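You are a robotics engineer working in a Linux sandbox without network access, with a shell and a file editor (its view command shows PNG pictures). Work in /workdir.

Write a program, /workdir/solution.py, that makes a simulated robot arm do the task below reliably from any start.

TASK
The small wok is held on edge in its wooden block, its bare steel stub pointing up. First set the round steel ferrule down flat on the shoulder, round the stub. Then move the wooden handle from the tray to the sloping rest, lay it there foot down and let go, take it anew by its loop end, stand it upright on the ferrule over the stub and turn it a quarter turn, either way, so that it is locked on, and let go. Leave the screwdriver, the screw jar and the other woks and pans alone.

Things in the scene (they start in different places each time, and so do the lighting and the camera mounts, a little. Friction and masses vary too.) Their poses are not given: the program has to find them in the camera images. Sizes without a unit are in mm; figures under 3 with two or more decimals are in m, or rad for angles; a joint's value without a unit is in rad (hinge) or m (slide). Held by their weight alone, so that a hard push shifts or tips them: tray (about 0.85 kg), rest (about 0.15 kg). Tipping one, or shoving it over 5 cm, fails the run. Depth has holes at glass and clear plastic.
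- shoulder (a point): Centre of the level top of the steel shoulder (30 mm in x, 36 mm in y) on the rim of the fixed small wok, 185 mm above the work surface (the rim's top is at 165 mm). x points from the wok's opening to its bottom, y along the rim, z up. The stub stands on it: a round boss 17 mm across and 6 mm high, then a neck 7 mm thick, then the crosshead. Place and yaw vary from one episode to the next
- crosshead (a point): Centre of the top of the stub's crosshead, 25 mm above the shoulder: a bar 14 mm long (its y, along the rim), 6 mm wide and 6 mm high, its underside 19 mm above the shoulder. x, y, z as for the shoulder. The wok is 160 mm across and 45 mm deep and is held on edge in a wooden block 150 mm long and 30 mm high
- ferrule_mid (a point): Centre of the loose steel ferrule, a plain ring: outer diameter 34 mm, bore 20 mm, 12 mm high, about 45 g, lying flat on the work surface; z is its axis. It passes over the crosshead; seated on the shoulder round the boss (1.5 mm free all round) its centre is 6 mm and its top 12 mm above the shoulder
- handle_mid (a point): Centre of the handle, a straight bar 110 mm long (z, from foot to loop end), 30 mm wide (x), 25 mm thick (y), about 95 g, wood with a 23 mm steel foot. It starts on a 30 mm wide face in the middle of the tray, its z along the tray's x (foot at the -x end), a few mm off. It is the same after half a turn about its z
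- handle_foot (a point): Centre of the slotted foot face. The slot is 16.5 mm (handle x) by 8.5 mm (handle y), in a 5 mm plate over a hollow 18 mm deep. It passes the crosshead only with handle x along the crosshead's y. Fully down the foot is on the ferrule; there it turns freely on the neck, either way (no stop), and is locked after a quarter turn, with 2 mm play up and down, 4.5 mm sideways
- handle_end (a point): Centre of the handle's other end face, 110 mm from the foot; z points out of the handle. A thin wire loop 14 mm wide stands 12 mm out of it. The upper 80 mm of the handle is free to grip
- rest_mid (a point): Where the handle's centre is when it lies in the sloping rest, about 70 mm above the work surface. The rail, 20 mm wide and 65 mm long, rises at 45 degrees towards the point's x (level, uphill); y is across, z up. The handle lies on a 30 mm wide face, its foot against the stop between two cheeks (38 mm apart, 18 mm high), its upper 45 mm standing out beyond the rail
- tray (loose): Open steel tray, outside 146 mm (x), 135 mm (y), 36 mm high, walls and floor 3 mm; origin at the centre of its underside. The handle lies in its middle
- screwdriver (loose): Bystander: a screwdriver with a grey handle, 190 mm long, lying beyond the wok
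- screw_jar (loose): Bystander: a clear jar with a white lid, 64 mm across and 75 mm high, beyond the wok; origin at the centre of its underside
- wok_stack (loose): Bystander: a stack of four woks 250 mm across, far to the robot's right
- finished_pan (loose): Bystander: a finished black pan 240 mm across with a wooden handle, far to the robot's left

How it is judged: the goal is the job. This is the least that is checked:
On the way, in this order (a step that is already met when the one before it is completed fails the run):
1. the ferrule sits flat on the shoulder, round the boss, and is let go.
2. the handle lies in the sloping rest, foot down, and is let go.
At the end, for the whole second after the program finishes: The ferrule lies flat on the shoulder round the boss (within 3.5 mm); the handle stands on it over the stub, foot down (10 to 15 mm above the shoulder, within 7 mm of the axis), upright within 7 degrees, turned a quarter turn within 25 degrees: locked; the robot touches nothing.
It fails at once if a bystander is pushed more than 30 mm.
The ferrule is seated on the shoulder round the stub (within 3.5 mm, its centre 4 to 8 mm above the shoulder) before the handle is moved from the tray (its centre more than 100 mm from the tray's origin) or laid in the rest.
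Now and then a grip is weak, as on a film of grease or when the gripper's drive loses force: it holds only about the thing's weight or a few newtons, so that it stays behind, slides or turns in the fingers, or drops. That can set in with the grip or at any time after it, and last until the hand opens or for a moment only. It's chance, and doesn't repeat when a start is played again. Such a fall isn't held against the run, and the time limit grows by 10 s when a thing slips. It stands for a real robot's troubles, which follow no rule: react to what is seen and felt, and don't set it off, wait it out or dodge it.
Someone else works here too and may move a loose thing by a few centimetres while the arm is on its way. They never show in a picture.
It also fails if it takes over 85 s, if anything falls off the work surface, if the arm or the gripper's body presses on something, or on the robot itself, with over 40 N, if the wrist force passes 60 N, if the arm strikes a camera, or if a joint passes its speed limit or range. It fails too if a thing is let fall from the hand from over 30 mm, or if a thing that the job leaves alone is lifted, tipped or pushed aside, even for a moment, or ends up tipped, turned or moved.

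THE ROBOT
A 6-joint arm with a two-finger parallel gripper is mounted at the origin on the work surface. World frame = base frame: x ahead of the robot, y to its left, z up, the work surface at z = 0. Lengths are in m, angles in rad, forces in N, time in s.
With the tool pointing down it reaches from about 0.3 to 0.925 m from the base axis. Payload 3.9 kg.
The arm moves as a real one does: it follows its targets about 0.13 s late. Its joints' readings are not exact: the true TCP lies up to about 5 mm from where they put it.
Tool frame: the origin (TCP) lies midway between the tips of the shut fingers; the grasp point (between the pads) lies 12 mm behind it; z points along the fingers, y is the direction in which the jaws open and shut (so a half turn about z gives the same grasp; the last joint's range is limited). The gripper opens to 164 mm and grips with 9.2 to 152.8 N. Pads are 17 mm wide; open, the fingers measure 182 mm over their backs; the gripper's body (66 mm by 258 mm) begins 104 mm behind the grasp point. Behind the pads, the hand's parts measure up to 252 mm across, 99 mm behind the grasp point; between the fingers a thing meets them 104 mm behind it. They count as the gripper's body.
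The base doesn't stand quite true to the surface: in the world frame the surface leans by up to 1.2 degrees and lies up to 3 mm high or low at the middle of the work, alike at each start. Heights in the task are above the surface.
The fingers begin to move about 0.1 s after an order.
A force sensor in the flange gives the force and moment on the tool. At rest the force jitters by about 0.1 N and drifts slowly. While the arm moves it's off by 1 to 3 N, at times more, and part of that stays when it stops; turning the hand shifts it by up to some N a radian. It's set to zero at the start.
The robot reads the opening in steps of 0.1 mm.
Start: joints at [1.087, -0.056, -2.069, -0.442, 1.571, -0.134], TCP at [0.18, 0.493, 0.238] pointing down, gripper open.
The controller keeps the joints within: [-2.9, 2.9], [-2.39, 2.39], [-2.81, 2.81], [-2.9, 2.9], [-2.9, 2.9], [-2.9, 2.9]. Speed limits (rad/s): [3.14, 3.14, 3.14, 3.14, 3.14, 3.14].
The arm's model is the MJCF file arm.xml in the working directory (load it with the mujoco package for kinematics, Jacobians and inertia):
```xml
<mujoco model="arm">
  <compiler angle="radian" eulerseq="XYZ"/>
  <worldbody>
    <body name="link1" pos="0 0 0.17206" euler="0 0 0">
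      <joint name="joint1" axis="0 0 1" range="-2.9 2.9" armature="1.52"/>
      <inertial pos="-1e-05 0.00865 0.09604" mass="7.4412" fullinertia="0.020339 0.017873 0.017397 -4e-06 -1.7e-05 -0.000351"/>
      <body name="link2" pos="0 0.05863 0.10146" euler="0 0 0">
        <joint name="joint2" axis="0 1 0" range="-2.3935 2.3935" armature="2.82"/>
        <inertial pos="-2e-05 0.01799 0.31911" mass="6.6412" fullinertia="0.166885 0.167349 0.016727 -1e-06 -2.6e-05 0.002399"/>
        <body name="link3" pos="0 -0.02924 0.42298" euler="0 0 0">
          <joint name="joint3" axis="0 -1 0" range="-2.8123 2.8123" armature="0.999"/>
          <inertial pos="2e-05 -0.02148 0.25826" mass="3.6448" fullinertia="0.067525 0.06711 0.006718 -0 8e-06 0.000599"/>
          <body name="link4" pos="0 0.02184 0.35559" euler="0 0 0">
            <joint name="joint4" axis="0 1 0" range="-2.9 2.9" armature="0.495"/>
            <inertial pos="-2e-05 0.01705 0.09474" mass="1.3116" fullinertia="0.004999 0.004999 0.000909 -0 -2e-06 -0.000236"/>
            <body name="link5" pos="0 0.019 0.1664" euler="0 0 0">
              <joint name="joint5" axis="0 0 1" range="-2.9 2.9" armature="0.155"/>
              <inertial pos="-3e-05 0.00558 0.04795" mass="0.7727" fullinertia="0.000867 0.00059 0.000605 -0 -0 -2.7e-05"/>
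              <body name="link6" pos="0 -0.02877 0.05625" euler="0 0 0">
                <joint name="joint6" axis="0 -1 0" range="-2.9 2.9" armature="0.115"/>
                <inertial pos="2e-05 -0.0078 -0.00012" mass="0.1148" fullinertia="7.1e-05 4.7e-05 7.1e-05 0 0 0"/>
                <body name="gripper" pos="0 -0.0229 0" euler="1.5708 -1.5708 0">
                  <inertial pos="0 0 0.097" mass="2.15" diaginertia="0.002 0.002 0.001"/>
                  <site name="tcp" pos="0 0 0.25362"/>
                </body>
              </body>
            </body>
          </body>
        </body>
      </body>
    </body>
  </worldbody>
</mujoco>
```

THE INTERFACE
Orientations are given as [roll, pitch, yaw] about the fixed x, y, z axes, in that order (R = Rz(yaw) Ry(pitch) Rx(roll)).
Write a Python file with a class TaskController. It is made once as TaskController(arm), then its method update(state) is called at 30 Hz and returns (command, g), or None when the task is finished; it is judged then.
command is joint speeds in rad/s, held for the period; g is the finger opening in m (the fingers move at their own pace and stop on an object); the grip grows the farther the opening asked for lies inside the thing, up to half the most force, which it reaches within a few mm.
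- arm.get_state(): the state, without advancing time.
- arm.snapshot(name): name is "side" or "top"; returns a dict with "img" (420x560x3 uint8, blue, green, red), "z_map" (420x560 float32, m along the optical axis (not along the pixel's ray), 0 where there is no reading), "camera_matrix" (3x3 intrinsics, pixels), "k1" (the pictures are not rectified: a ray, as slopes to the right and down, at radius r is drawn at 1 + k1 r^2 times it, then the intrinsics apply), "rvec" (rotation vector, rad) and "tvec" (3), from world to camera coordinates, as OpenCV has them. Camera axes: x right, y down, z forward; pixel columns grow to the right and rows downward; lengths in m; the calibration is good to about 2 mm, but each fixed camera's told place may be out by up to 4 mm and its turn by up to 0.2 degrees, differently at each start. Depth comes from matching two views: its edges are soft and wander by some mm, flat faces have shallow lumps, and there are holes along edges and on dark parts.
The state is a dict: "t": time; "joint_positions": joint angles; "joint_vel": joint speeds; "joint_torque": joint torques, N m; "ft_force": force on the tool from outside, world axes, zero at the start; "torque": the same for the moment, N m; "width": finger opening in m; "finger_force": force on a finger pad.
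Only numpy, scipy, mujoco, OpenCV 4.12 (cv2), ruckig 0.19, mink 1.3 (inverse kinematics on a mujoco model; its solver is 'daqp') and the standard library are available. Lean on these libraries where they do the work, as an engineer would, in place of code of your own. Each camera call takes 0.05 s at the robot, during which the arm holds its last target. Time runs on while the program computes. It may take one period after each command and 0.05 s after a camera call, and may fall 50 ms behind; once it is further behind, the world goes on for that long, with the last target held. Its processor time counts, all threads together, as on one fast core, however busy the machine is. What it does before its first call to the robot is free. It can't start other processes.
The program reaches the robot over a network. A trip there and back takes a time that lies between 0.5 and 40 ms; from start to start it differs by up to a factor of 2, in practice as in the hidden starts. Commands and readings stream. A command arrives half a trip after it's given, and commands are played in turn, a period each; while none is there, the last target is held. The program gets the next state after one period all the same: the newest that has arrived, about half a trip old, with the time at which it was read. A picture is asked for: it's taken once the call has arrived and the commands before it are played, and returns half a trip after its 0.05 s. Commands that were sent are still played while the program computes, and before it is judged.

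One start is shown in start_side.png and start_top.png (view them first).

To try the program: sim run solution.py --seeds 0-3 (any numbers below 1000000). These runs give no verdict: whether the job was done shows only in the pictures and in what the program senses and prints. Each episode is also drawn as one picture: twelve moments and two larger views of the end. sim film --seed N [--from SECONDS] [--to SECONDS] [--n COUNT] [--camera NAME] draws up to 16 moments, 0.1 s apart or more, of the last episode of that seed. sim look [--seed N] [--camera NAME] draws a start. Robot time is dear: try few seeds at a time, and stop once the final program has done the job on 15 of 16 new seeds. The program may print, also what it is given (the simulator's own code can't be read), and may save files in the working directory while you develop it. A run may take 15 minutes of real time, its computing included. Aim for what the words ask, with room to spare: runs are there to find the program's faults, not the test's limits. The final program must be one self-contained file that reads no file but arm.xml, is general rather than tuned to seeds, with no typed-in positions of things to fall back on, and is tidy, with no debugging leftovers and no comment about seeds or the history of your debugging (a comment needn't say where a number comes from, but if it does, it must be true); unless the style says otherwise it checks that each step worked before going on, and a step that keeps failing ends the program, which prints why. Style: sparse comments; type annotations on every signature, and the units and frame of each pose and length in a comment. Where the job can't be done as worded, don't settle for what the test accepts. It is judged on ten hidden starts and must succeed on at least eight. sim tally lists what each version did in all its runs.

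View /workdir/start_side.png

View /workdir/start_top.png

```bash
cd /workdir; ls -la; cat arm.xml | head -5; sim --help; sim run --help; sim film --help; sim look --help; nproc; python -V
```

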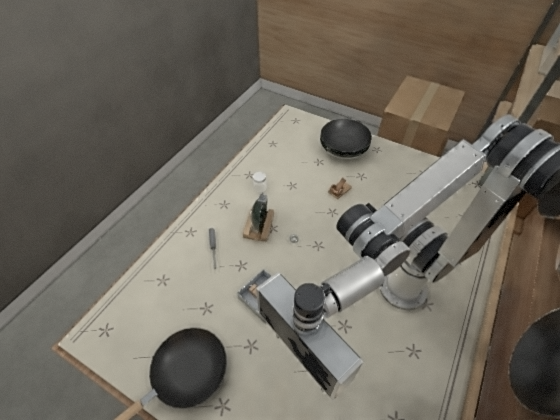

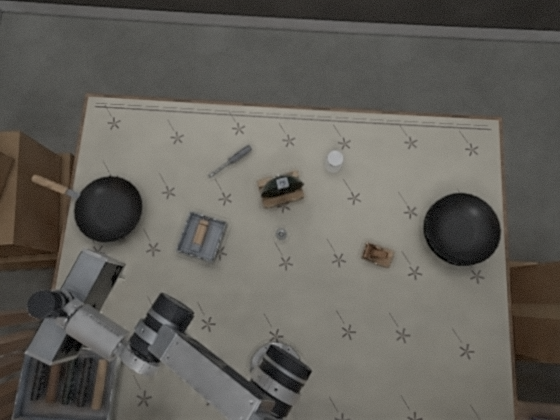

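```text
total 628
drwxr-xr-x  3 agent agent   4096 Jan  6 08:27 .
drwxr-xr-x 23 root  root    4096 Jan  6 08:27 ..
-rw-r--r--  1 agent agent   2095 Jan  1  1970 arm.xml
drwxr-xr-x  2 agent agent   4096 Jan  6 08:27 pics
-rw-r--r--  1 agent agent 316319 Jan  1  1970 start_side.png
-rw-r--r--  1 agent agent 305842 Jan  1  1970 start_top.png
<mujoco model="arm">
  <compiler angle="radian" eulerseq="XYZ"/>
  <worldbody>
    <body name="link1" pos="0 0 0.17206" euler="0 0 0">
      <joint name="joint1" axis="0 0 1" range="-2.9 2.9" armature="1.52"/>
usage: sim [-h] {run,look,film,tally} ...

positional arguments:
  {run,look,film,tally}

options:
  -h, --help            show this help message and exit
usage: sim run [-h] [--seeds SEEDS] [--film] program

positional arguments:
  program

options:
  -h, --help     show this help message and exit
  --seeds SEEDS
  --film
usage: sim film [-h] [--seed SEED] [--from START] [--to STOP] [--n N]
                [--camera CAMERA]

options:
  -h, --help       show this help message and exit
  --seed SEED
  --from START
  --to STOP
  --n N
  --camera CAMERA
usage: sim look [-h] [--seed SEED] [--camera CAMERA]

options:
  -h, --help       show this help message and exit
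  --seed SEED
  --camera CAMERA
4
Python 3.13.15
```

```bash
cd /workdir; mkdir -p data; cat > grab.py <<'E'
import numpy as np, pickle, time, os
class TaskController:
    def __init__(s, arm):
        s.arm=arm; s.n=0; s.d={'st':[]}
    def update(s, st):
        s.n+=1
        s.d['st'].append(st)
        if s.n==2:
            s.d['top']=[s.arm.snapshot('top') for _ in range(6)]
            s.d['side']=[s.arm.snapshot('side') for _ in range(6)]
        if s.n==6:
            i=len(os.listdir('data'))
            pickle.dump(s.d,open(f'data/g{i}_{time.time_ns()}.pkl','wb'))
            print(st); 
            for c in('top','side'): print({k:v for k,v in s.d[c][0].items() if k not in('img','z_map')})
            return None
        return np.zeros(6),0.1
E
sim run grab.py --seeds 0-3; ls -la data pics; sim tally
```

```text
seed 0: ran (2.09 s)
  peaks (forces smoothed over 0.04 s; joint_speed as a share of its limit): {'wrist_N': 0.03, 'joint_speed': 0.0}
  printed:
    {'t': 0.7917, 'joint_positions': array([ 1.08681356, -0.05596764, -2.06954407, -0.44138376,  1.57080924,
           -0.13420707]), 'joint_vel': array([ 0.00070404,  0.00039691, -0.00163353, -0.00185901,  0.00066643,
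            0.00010145]), 'joint_torque': array([-2.66129838e-01, -2.66011919e+01,  2.96301620e+01, -7.82121700e+00,
           -1.33106324e-02, -4.62653705e-03]), 'ft_force': array([ 0.06557833,  0.0794916 , -0.02878548]), 'torque': array([ 0.00297696, -0.00274537,  0.00156362]), 'finger_force': 0.0, 'width': 0.10006200000000001}
    {'camera_matrix': array([[431.82691388,   0.        , 280.36148067],
           [  0.        , 431.82691388, 203.14437938],
           [  0.        ,   0.        ,   1.        ]]), 'k1': 0.03132721932542162, 'rvec': array([ 2.08313246, -2.1253502 ,  0.22758924]), 'tvec': array([0.01002947, 0.5608416 , 1.43733319])}
    {'camera_matrix': array([[361.29626983,   0.        , 277.38188864],
           [  0.        , 361.29626983, 207.6558883 ],
           [  0.        ,   0.        ,   1.        ]]), 'k1': 0.017700790063014463, 'rvec': array([ 0.77767692, -2.6964077 ,  0.97705262]), 'tvec': array([0.46041904, 0.3139633 , 1.33795301])}
seed 1: ran (2.11 s)
  peaks (forces smoothed over 0.04 s; joint_speed as a share of its limit): {'wrist_N': 0.03, 'joint_speed': 0.0}
  printed:
    {'t': 0.8083, 'joint_positions': array([ 1.08680178, -0.05599412, -2.06954946, -0.44138134,  1.57080722,
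           -0.1342098 ]), 'joint_vel': array([ 1.35147022e-04,  2.19978783e-05, -6.48096663e-04, -1.33883786e-04,
            2.88183275e-03, -4.48050355e-04]), 'joint_torque': array([-2.52853081e-01, -2.66027523e+01,  2.96346876e+01, -7.83012742e+00,
           -1.30666608e-02,  6.31379668e-03]), 'ft_force': array([0.02820764, 0.01689687, 0.04886769]), 'torque': array([ 0.00039686,  0.00438041, -0.00931059]), 'finger_force': 0.0, 'width': 0.10006200000000001}
    {'camera_matrix': array([[431.82691388,   0.        , 280.36148067],
           [  0.        , 431.82691388, 203.14437938],
           [  0.        ,   0.        ,   1.        ]]), 'k1': 0.03132721932542162, 'rvec': array([ 2.06050596, -2.13712128,  0.22845324]), 'tvec': array([0.03284992, 0.55914262, 1.45952649])}
    {'camera_matrix': array([[361.29626983,   0.        , 277.38188864],
           [  0.        , 361.29626983, 207.6558883 ],
           [  0.        ,   0.        ,   1.        ]]), 'k1': 0.017700790063014463, 'rvec': array([ 0.71672904, -2.70717056,  0.9614674 ]), 'tvec': array([0.47742211, 0.28527333, 1.35974677])}
seed 2: ran (2.09 s)
  peaks (forces smoothed over 0.04 s; joint_speed as a share of its limit): {'wrist_N': 0.03, 'joint_speed': 0.0}
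  printed:
    {'t': 0.7917, 'joint_positions': array([ 1.08681606, -0.05598058, -2.06953149, -0.44137793,  1.57081005,
           -0.13420456]), 'joint_vel': array([ 0.00023452,  0.00057464,  0.0001574 , -0.00123318,  0.00075305,
           -0.0008752 ]), 'joint_torque': array([-2.58981929e-01, -2.66125599e+01,  2.96447886e+01, -7.81775859e+00,
           -7.71395586e-03,  1.23717042e-03]), 'ft_force': array([-0.00774301, -0.04940765,  0.06644208]), 'torque': array([-7.17519034e-03, -4.45278023e-03,  7.24646237e-05]), 'finger_force': 0.0, 'width': 0.10006200000000001}
    {'camera_matrix': array([[431.82691388,   0.        , 280.36148067],
           [  0.        , 431.82691388, 203.14437938],
           [  0.        ,   0.        ,   1.        ]]), 'k1': 0.03132721932542162, 'rvec': array([ 2.02806391, -2.18526402,  0.24363934]), 'tvec': array([0.04116722, 0.56331757, 1.4626387 ])}
    {'camera_matrix': array([[361.29626983,   0.        , 277.38188864],
           [  0.        , 361.29626983, 207.6558883 ],
           [  0.        ,   0.        ,   1.        ]]), 'k1': 0.017700790063014463, 'rvec': array([ 0.76474123, -2.69422728,  0.97243095]), 'tvec': array([0.47365235, 0.3192298 , 1.37439476])}
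seed 3: ran (2.11 s)
  peaks (forces smoothed over 0.04 s; joint_speed as a share of its limit): {'wrist_N': 0.03, 'joint_speed': 0.0}
  printed:
    {'t': 0.8083, 'joint_positions': array([ 1.08679825, -0.05598504, -2.06956422, -0.44138081,  1.57080387,
           -0.13420161]), 'joint_vel': array([-0.00039454, -0.00101873,  0.00069179,  0.00077786, -0.00026796,
            0.00054452]), 'joint_torque': array([-2.73810278e-01, -2.66062360e+01,  2.96523580e+01, -7.80898040e+00,
           -2.05538378e-02, -2.99064482e-03]), 'ft_force': array([-0.08168206, -0.04820431, -0.20734072]), 'torque': array([ 0.00167987, -0.0048477 ,  0.00797955]), 'finger_force': 0.0, 'width': 0.10006200000000001}
    {'camera_matrix': array([[431.82691388,   0.        , 280.36148067],
           [  0.        , 431.82691388, 203.14437938],
           [  0.        ,   0.        ,   1.        ]]), 'k1': 0.03132721932542162, 'rvec': array([ 2.19479214, -2.03360516,  0.20418512]), 'tvec': array([-0.01509874,  0.54276692,  1.47405457])}
    {'camera_matrix': array([[361.29626983,   0.        , 277.38188864],
           [  0.        , 361.29626983, 207.6558883 ],
           [  0.        ,   0.        ,   1.        ]]), 'k1': 0.017700790063014463, 'rvec': array([ 0.75226389, -2.6874    ,  1.00792653]), 'tvec': array([0.44962486, 0.3166632 , 1.35257703])}
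seed 0 drawn, picture: /workdir/pics/film_4_0.png
seed 1 drawn, picture: /workdir/pics/film_4_1.png
seed 2 drawn, picture: /workdir/pics/film_4_2.png
seed 3 drawn, picture: /workdir/pics/film_4_3.png
4 run
data:
total 77224
drwxr-xr-x 2 agent agent     4096 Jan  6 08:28 .
drwxr-xr-x 4 agent agent     4096 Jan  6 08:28 ..
-rw-r--r-- 1 agent agent 19763441 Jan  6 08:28 g0_1799224107761063023.pkl
-rw-r--r-- 1 agent agent 19763441 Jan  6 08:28 g1_1799224107866353381.pkl
-rw-r--r-- 1 agent agent 19763441 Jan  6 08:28 g2_1799224107927795752.pkl
-rw-r--r-- 1 agent agent 19763441 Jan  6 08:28 g3_1799224109746759696.pkl

pics:
total 4448
drwxr-xr-x 2 agent agent    4096 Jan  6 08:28 .
drwxr-xr-x 4 agent agent    4096 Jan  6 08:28 ..
-rw-r--r-- 1 agent agent 1106365 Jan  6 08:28 film_4_0.png
-rw-r--r-- 1 agent agent 1123812 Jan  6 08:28 film_4_1.png
-rw-r--r-- 1 agent agent 1143631 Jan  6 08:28 film_4_2.png
-rw-r--r-- 1 agent agent 1160276 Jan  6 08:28 film_4_3.png
version 1, grab.py: 4 runs, on seeds 0-3; peak wrist force 0 N, highest fall 0 mm, largest shift of a thing to be left alone 0 mm
The program as it stands hasn't run.
```

```bash
cd /workdir; cat > v.py <<'E'
import pickle,glob,numpy as np,cv2
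fs=sorted(glob.glob('data/g*.pkl'))
rows=[]
for f in fs:
    d=pickle.load(open(f,'rb'))
    for c in('top','side'):
        s=d[c][0];R=cv2.Rodrigues(s['rvec'])[0];print(c,-R.T@s['tvec'])
d=pickle.load(open(fs[0],'rb'))
for c,(x0,y0) in(('top',(170,130)),('side',(190,160))):
    im=np.mean([s['img'] for s in d[c]],0)
    z=np.array([s['z_map'] for s in d[c]])
    print('img noise',np.std([s['img'].astype(float) for s in d[c]],0).mean(),'z noise',np.median(z.std(0)), (z==0).mean(), ((z==0).all(0)).mean())
    s=d[c][0];K=s['camera_matrix'];R=cv2.Rodrigues(s['rvec'])[0]
    u,v=np.meshgrid(np.arange(560),np.arange(420));x=(u-K[0,2])/K[0,0];y=(v-K[1,2])/K[1,1]
    r2=x*x+y*y;f=1+s['k1']*r2
    for _ in range(4): f=1+s['k1']*r2/f**2
    zz=z[0]
    P=(np.stack([x/f*zz,y/f*zz,zz],-1)-s['tvec'])@R
    h=cv2.applyColorMap(np.clip((P[...,2]+.02)/.24*255,0,255).astype('u1'),cv2.COLORMAP_TURBO);h[zz==0]=0
    cr=lambda a:cv2.resize(a[y0:y0+150,x0:x0+240],None,fx=6,fy=6,interpolation=cv2.INTER_NEAREST)
    cv2.imwrite(f'{c}.png',np.vstack([cr(np.clip(im*1.4,0,255).astype('u1')),cr(h)]))
E
python v.py
```

View /workdir/top.png

View /workdir/side.png

View /workdir/pics/film_4_0.png

```text
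top [0.24371832 0.00778967 1.55183809]
side [0.06725448 0.79415746 1.22339425]
top [ 0.23557175 -0.0029225   1.52481737]
side [0.08766444 0.77221994 1.22338392]
top [0.22074147 0.0068157  1.54763171]
side [0.0873017  0.78670714 1.23761639]
top [0.23044482 0.02471678 1.55068296]
side [0.08321242 0.78933146 1.25906581]
img noise 1.9201855334835463 z noise 0.003953249 0.036128826530612244 0.008843537414965987
img noise 1.3814657155876993 z noise 0.0036768117 0.03724135487528345 0.01024234693877551
```

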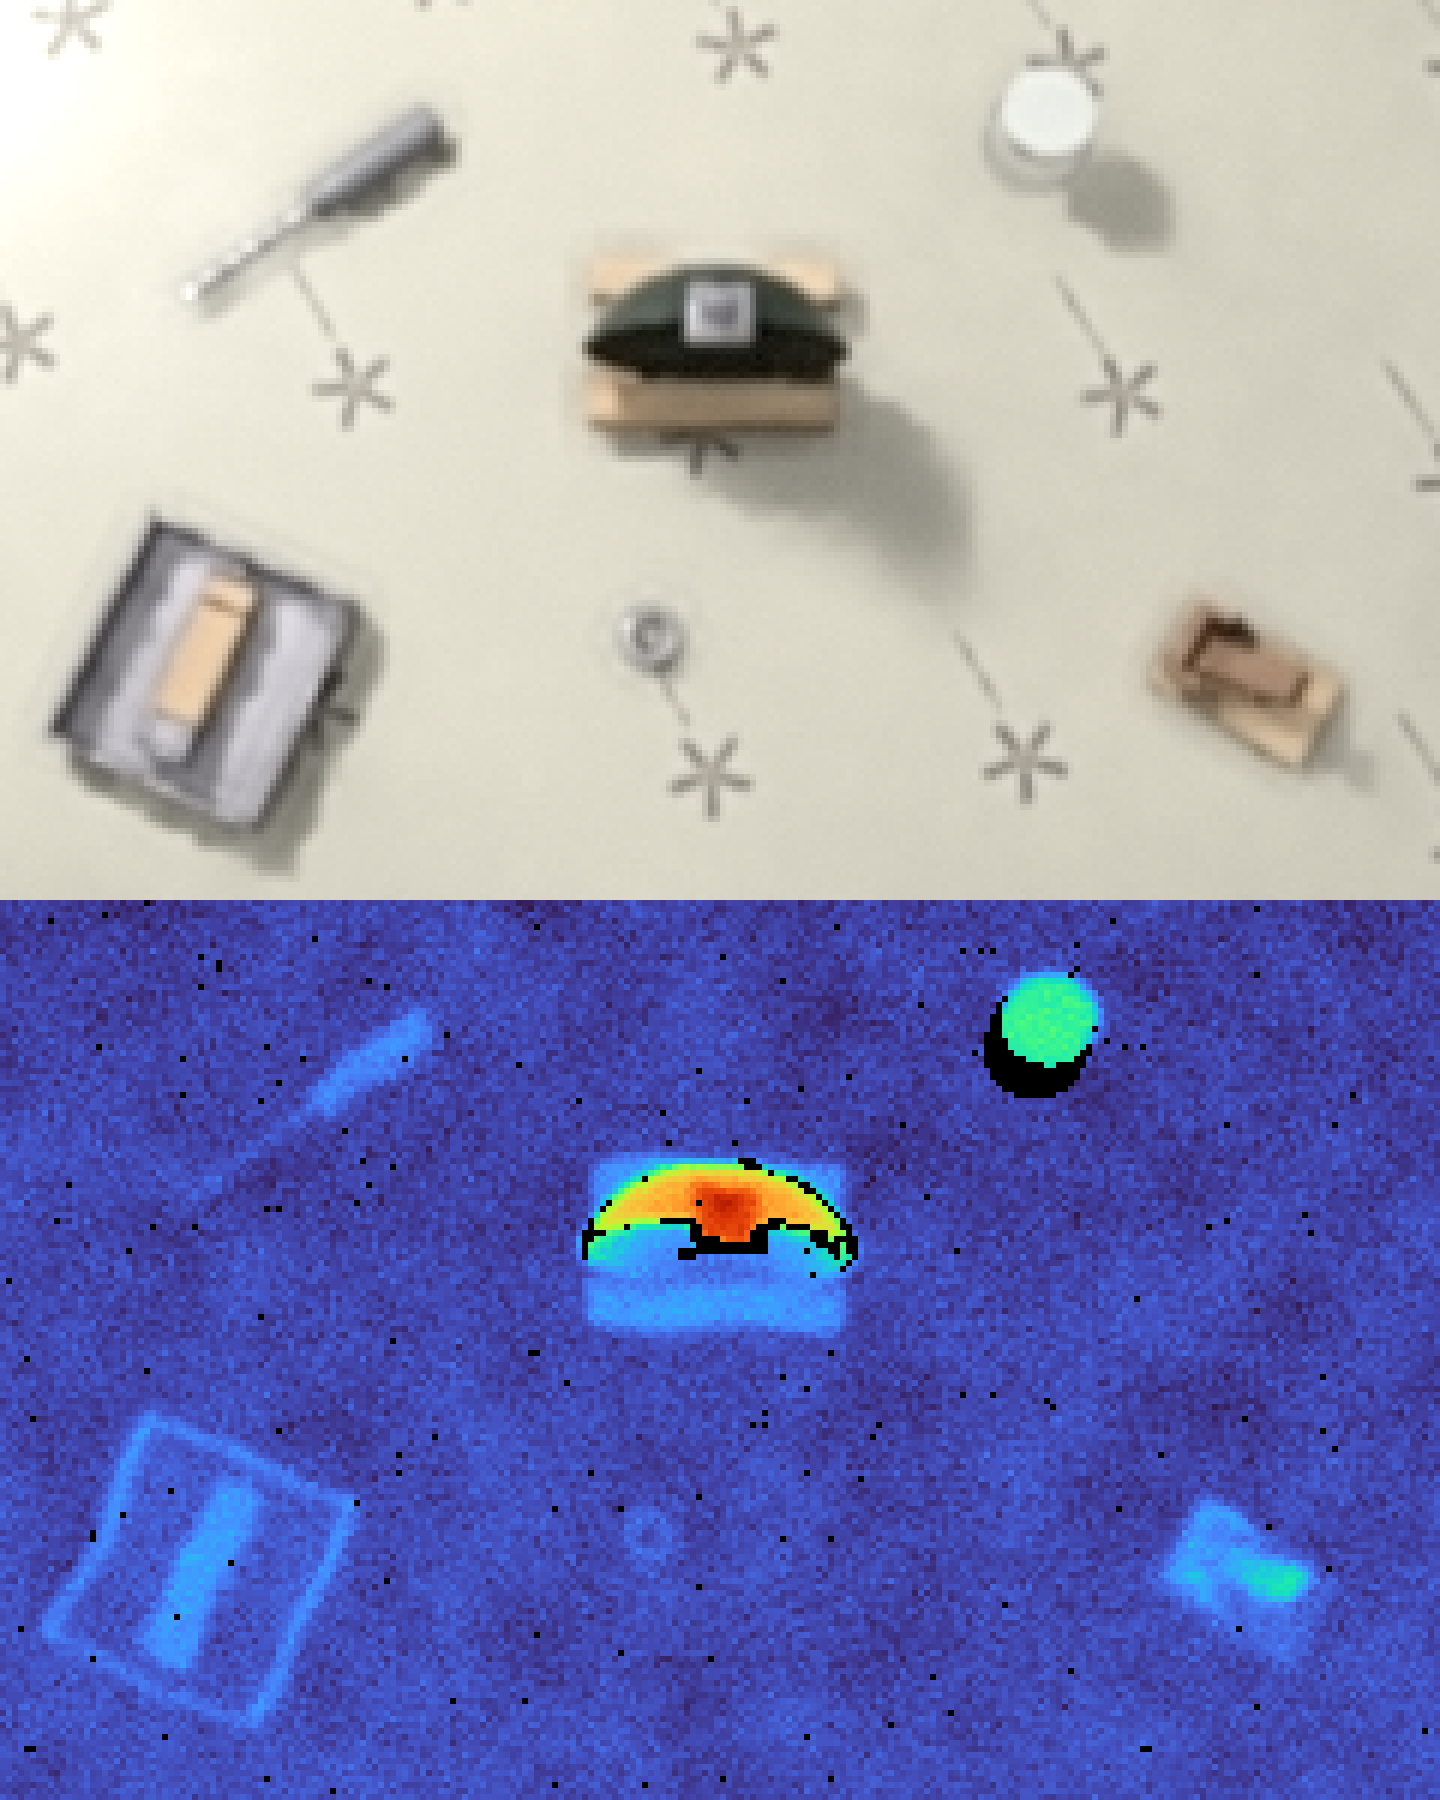

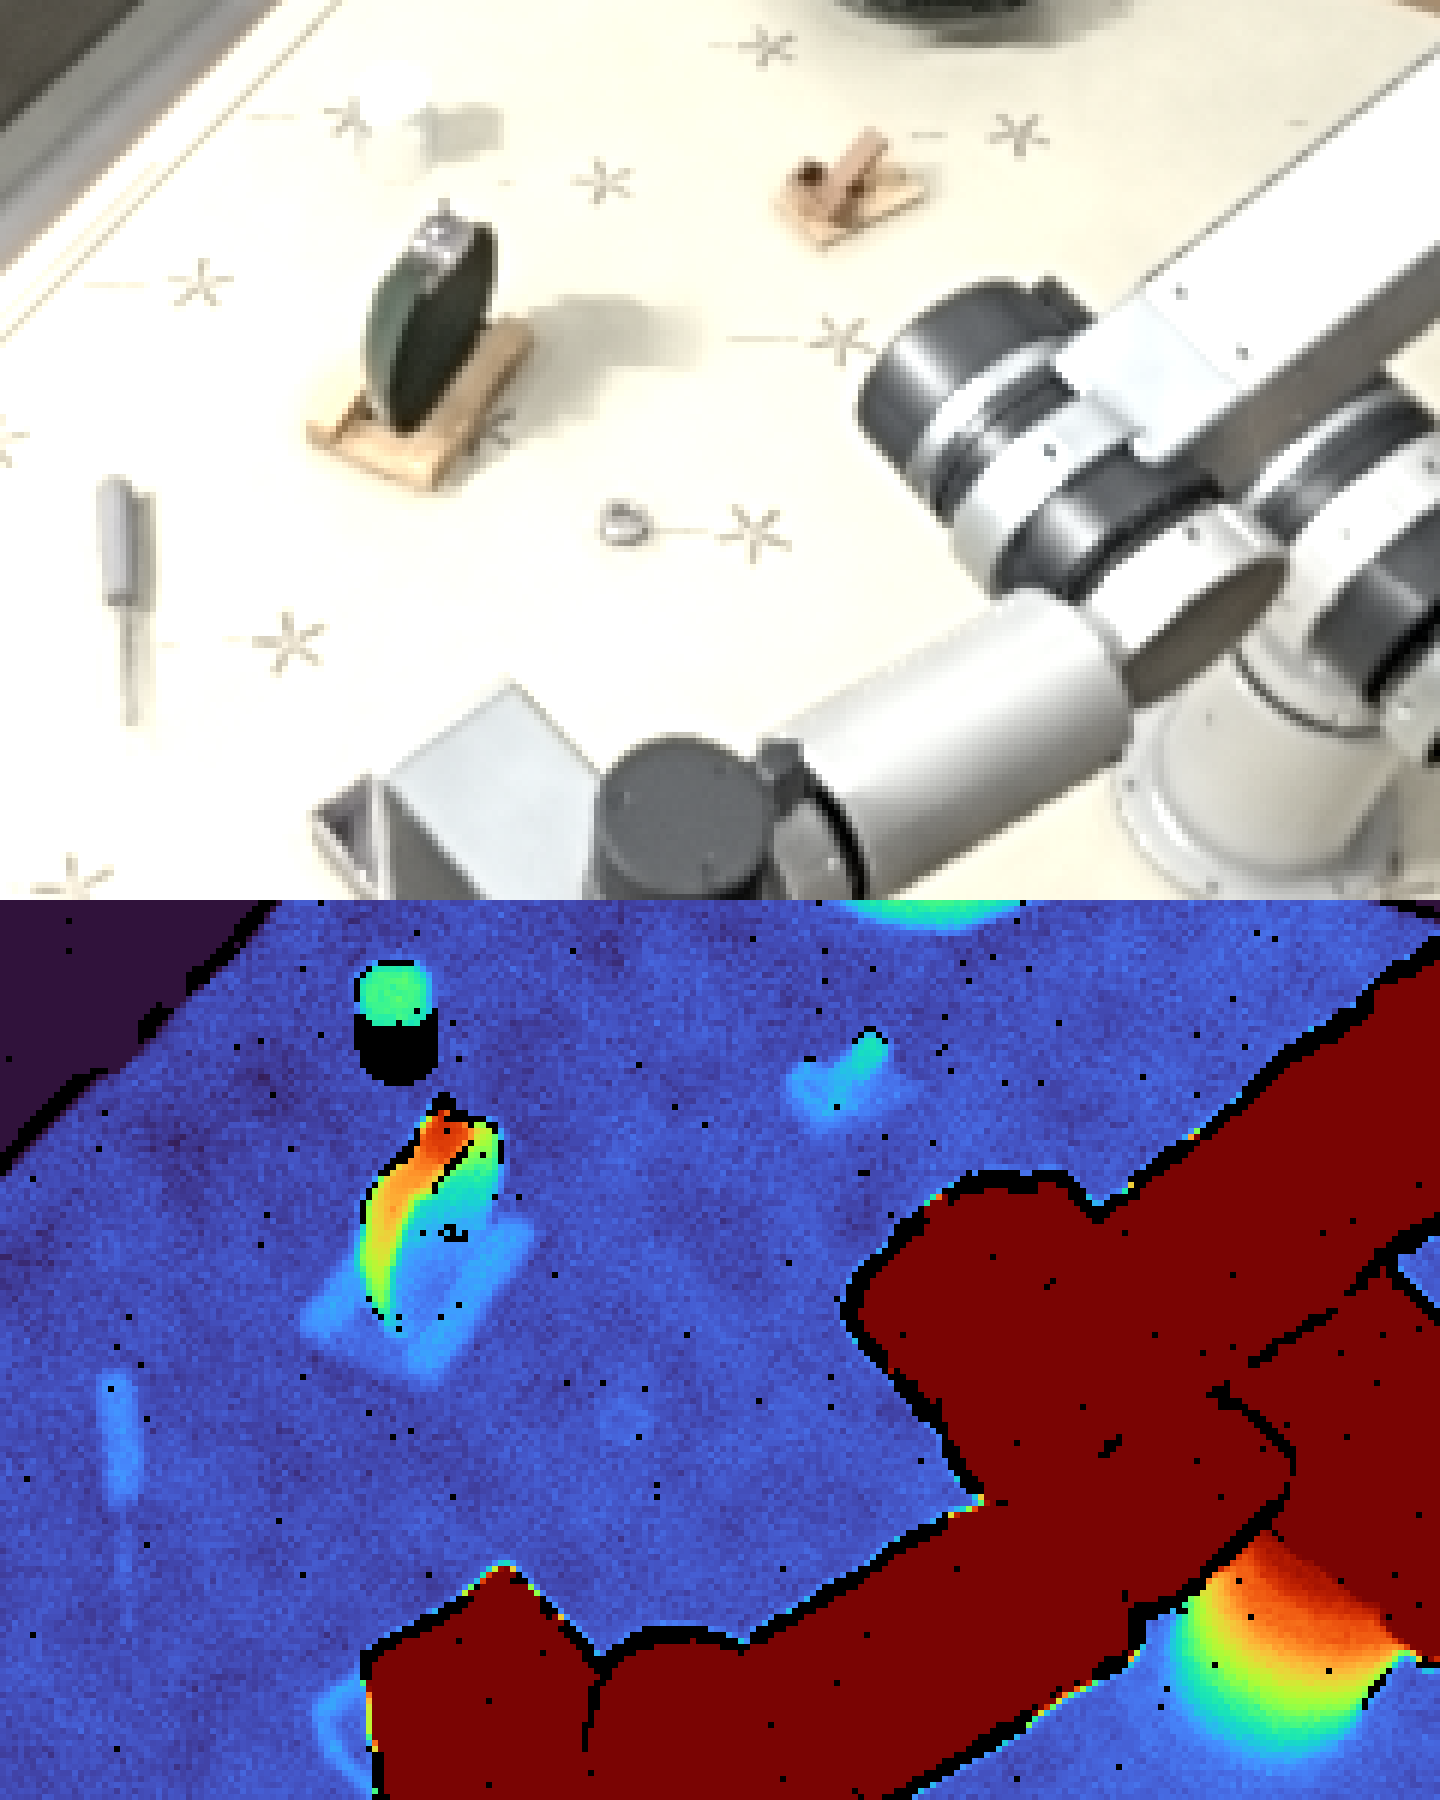

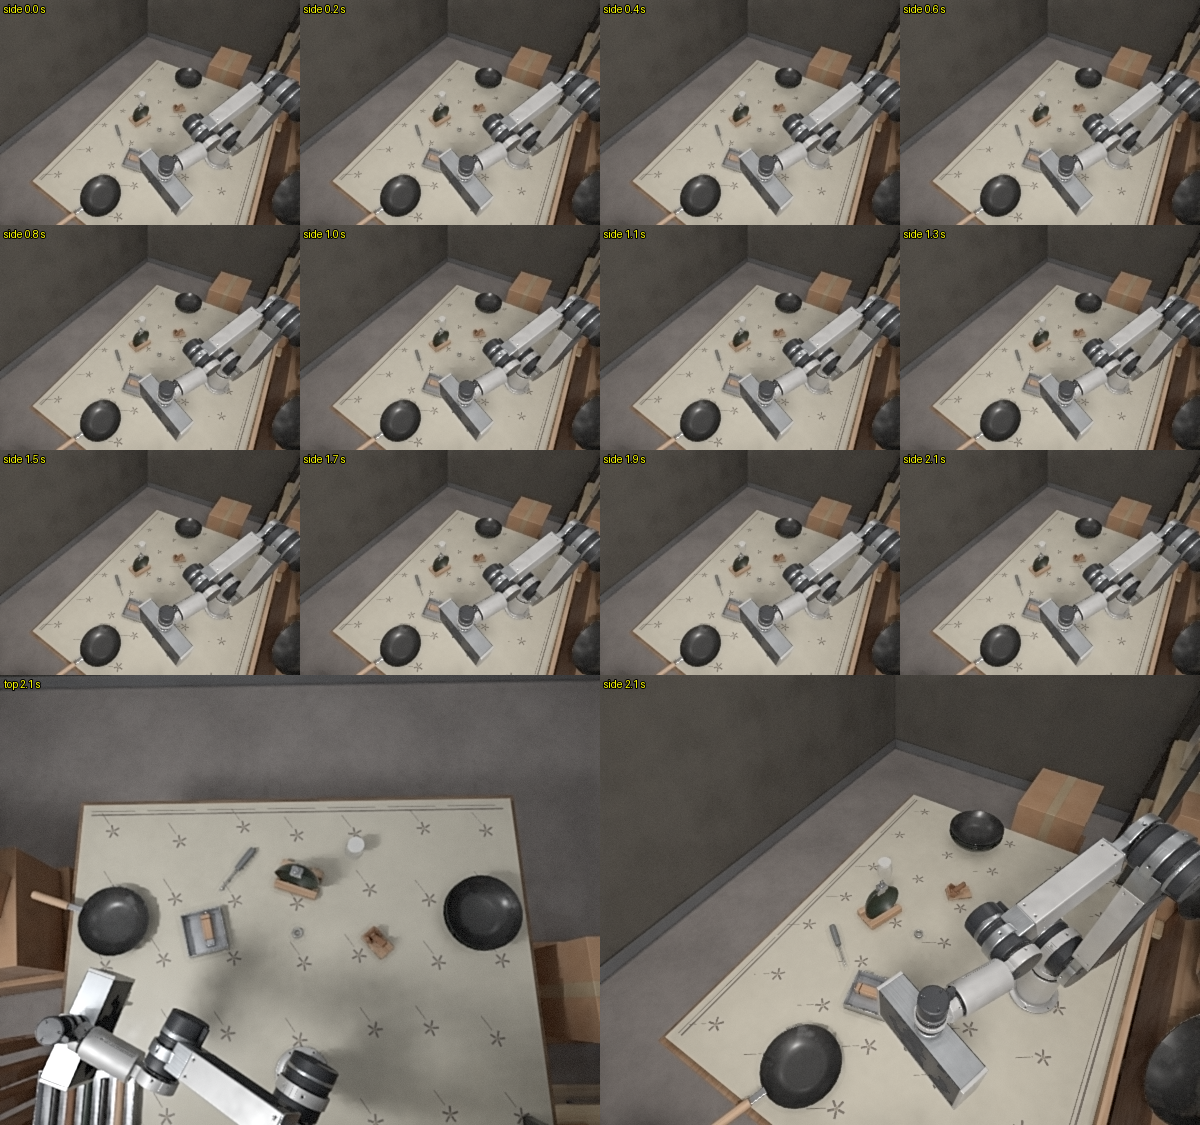

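```bash
cd /workdir; cat > vlib.py <<'E'
import pickle,glob,numpy as np,cv2
def cam(snaps):
    s=snaps[0];K=s['camera_matrix'];R=cv2.Rodrigues(s['rvec'])[0]
    im=np.mean([s['img'] for s in snaps],0).astype('f4')
    z=np.array([s['z_map'] for s in snaps]);n=(z>0).sum(0);zz=z.sum(0)/np.maximum(n,1)
    u,v=np.meshgrid(np.arange(560),np.arange(420));x=(u-K[0,2])/K[0,0];y=(v-K[1,2])/K[1,1]
    r2=x*x+y*y;f=1+s['k1']*r2
    for _ in range(4): f=1+s['k1']*r2/f**2
    P=(np.stack([x/f*zz,y/f*zz,zz],-1)-s['tvec'])@R
    def proj(p):
        c=p@R.T+s['tvec'];xy=c[...,:2]/c[...,2:];xy=xy*(1+s['k1']*(xy**2).sum(-1,keepdims=True));return xy*K[0,0]+K[:2,2]
    return im,P,n>0,proj
def plane(P,ok):
    m=ok&(P[...,0]>.25)&(P[...,0]<.85)&(abs(P[...,1])<.45)&(abs(P[...,2])<.03);Q=P[m]
    A=np.c_[Q[:,:2],np.ones(len(Q))];w=np.ones(len(Q),bool)
    for _ in range(5):
        c=np.linalg.lstsq(A[w],Q[w,2],rcond=None)[0];r=Q[:,2]-A@c;w=abs(r)<2.5*r[w].std()
    return c,r[w].std()
E
cat > v2.py <<'E'
from vlib import *
rows=[]
for f in sorted(glob.glob('data/g*.pkl')):
    d=pickle.load(open(f,'rb'))
    for c in('side','top'):
        im,P,ok,proj=cam(d[c]);pl,sd=plane(P,ok);print(c,pl,sd,pl@[.55,0,1])
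    h=P[...,2]-P[...,:2]@pl[:2]-pl[2];h[~ok]=0
    X,Y=np.meshgrid(np.arange(.78,.36,-.001),np.arange(.42,-.45,-.001),indexing='ij')
    uv=proj(np.stack([X,Y,X*pl[0]+Y*pl[1]+pl[2]],-1)).astype('f4')
    a=np.clip(cv2.remap(im,uv,None,cv2.INTER_CUBIC)*1.3,0,255).astype('u1')
    b=cv2.applyColorMap(np.clip((cv2.remap(h.astype('f4'),uv,None,cv2.INTER_LINEAR)+.008)/.08*255,0,255).astype('u1'),cv2.COLORMAP_TURBO)
    rows.append(np.hstack([a,b]))
cv2.imwrite('o.png',np.vstack(rows))
E
python v2.py; sim look --seed 0 --camera front; sim look --seed 0
```

View /workdir/o.png

```text
side [-0.00781881  0.00028148  0.00480853] 0.0017081266506874062 0.0005081875314695101
top [-0.00888904  0.00134899  0.00250211] 0.002026438832877887 -0.0023868640241740974
side [-0.01088392  0.00647765  0.00023343] 0.0017381588297588368 -0.0057527312351625245
top [-0.00889319  0.0042544   0.00344569] 0.001976447943952283 -0.0014455643520865972
side [-0.01127545  0.0030204   0.0027736 ] 0.0017766418820851391 -0.0034278925914056294
top [-0.01095881  0.00703926 -0.0016208 ] 0.002024479502306562 -0.0076481516310745006
side [-0.00722192  0.00533499  0.00047407] 0.0019030728178469104 -0.0034979896557846384
top [-0.00710989  0.00366399  0.00437825] 0.0019979816789664896 0.00046780865911216687
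picture: /workdir/pics/look_2.png
refused: cameras: side, top
```

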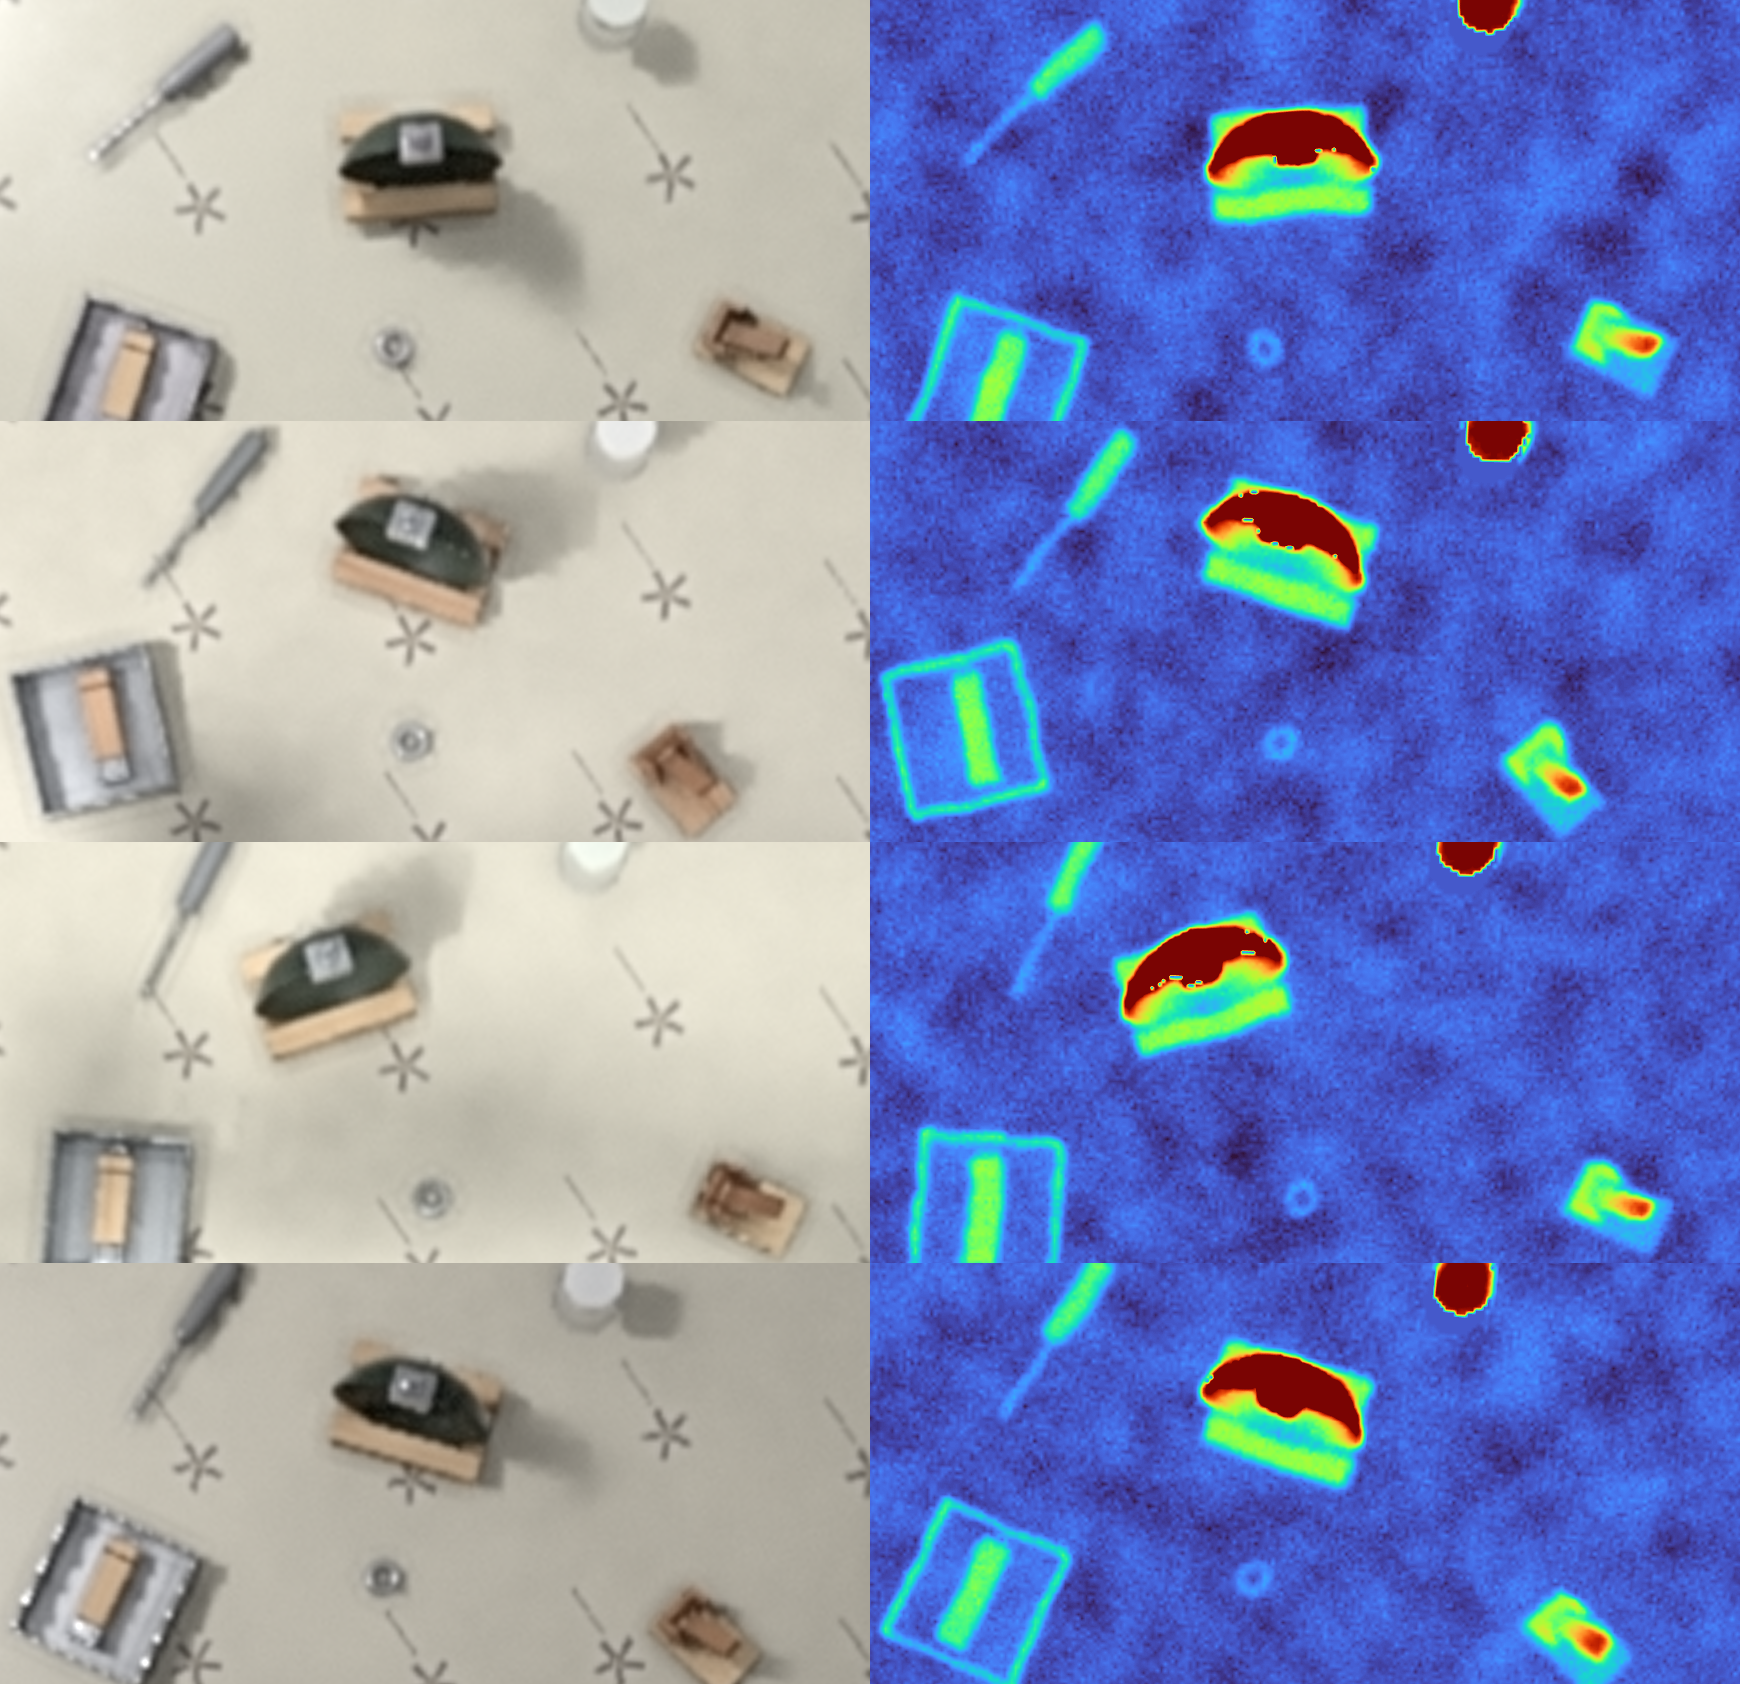

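```bash
cd /workdir; cat > v3.py <<'E'
from vlib import *
import matplotlib; matplotlib.use('Agg'); import matplotlib.pyplot as plt
E
python v3.py; cat > v3.py <<'E'
from vlib import *
rows=[]
for f in sorted(glob.glob('data/g*.pkl')):
    d=pickle.load(open(f,'rb'));row=[]
    im,P,ok,proj=cam(d['top']);pl,sd=plane(P,ok)
    h=P[...,2]-P[...,:2]@pl[:2]-pl[2];h[~ok]=0
    m=(h>.015)&(abs(P[...,0]-.44)<.1)&(abs(P[...,1]+.3)<.12);c=P[m].mean(0)
    for cn in('top','side'):
        im,P,ok,proj=cam(d[cn]);u,v=proj(c).astype(int)
        a=im[v-22:v+22,u-22:u+22]
        row.append(np.clip(cv2.resize(a,None,fx=10,fy=10,interpolation=cv2.INTER_CUBIC)*1.3,0,255).astype('u1'))
        w=(a[...,2]-a[...,1])/(a[...,2]+a[...,1])
        row.append(cv2.applyColorMap(np.clip(cv2.resize(w,None,fx=10,fy=10,interpolation=cv2.INTER_CUBIC)/.25*255,0,255).astype('u1'),cv2.COLORMAP_TURBO))
    rows.append(np.hstack(row))
cv2.imwrite('o.png',np.vstack(rows))
E
python v3.py
```

View /workdir/o.png

```text
Traceback (most recent call last):
  File "/workdir/v3.py", line 2, in <module>
    import matplotlib; matplotlib.use('Agg'); import matplotlib.pyplot as plt
    ^^^^^^^^^^^^^^^^^
ModuleNotFoundError: No module named 'matplotlib'
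```

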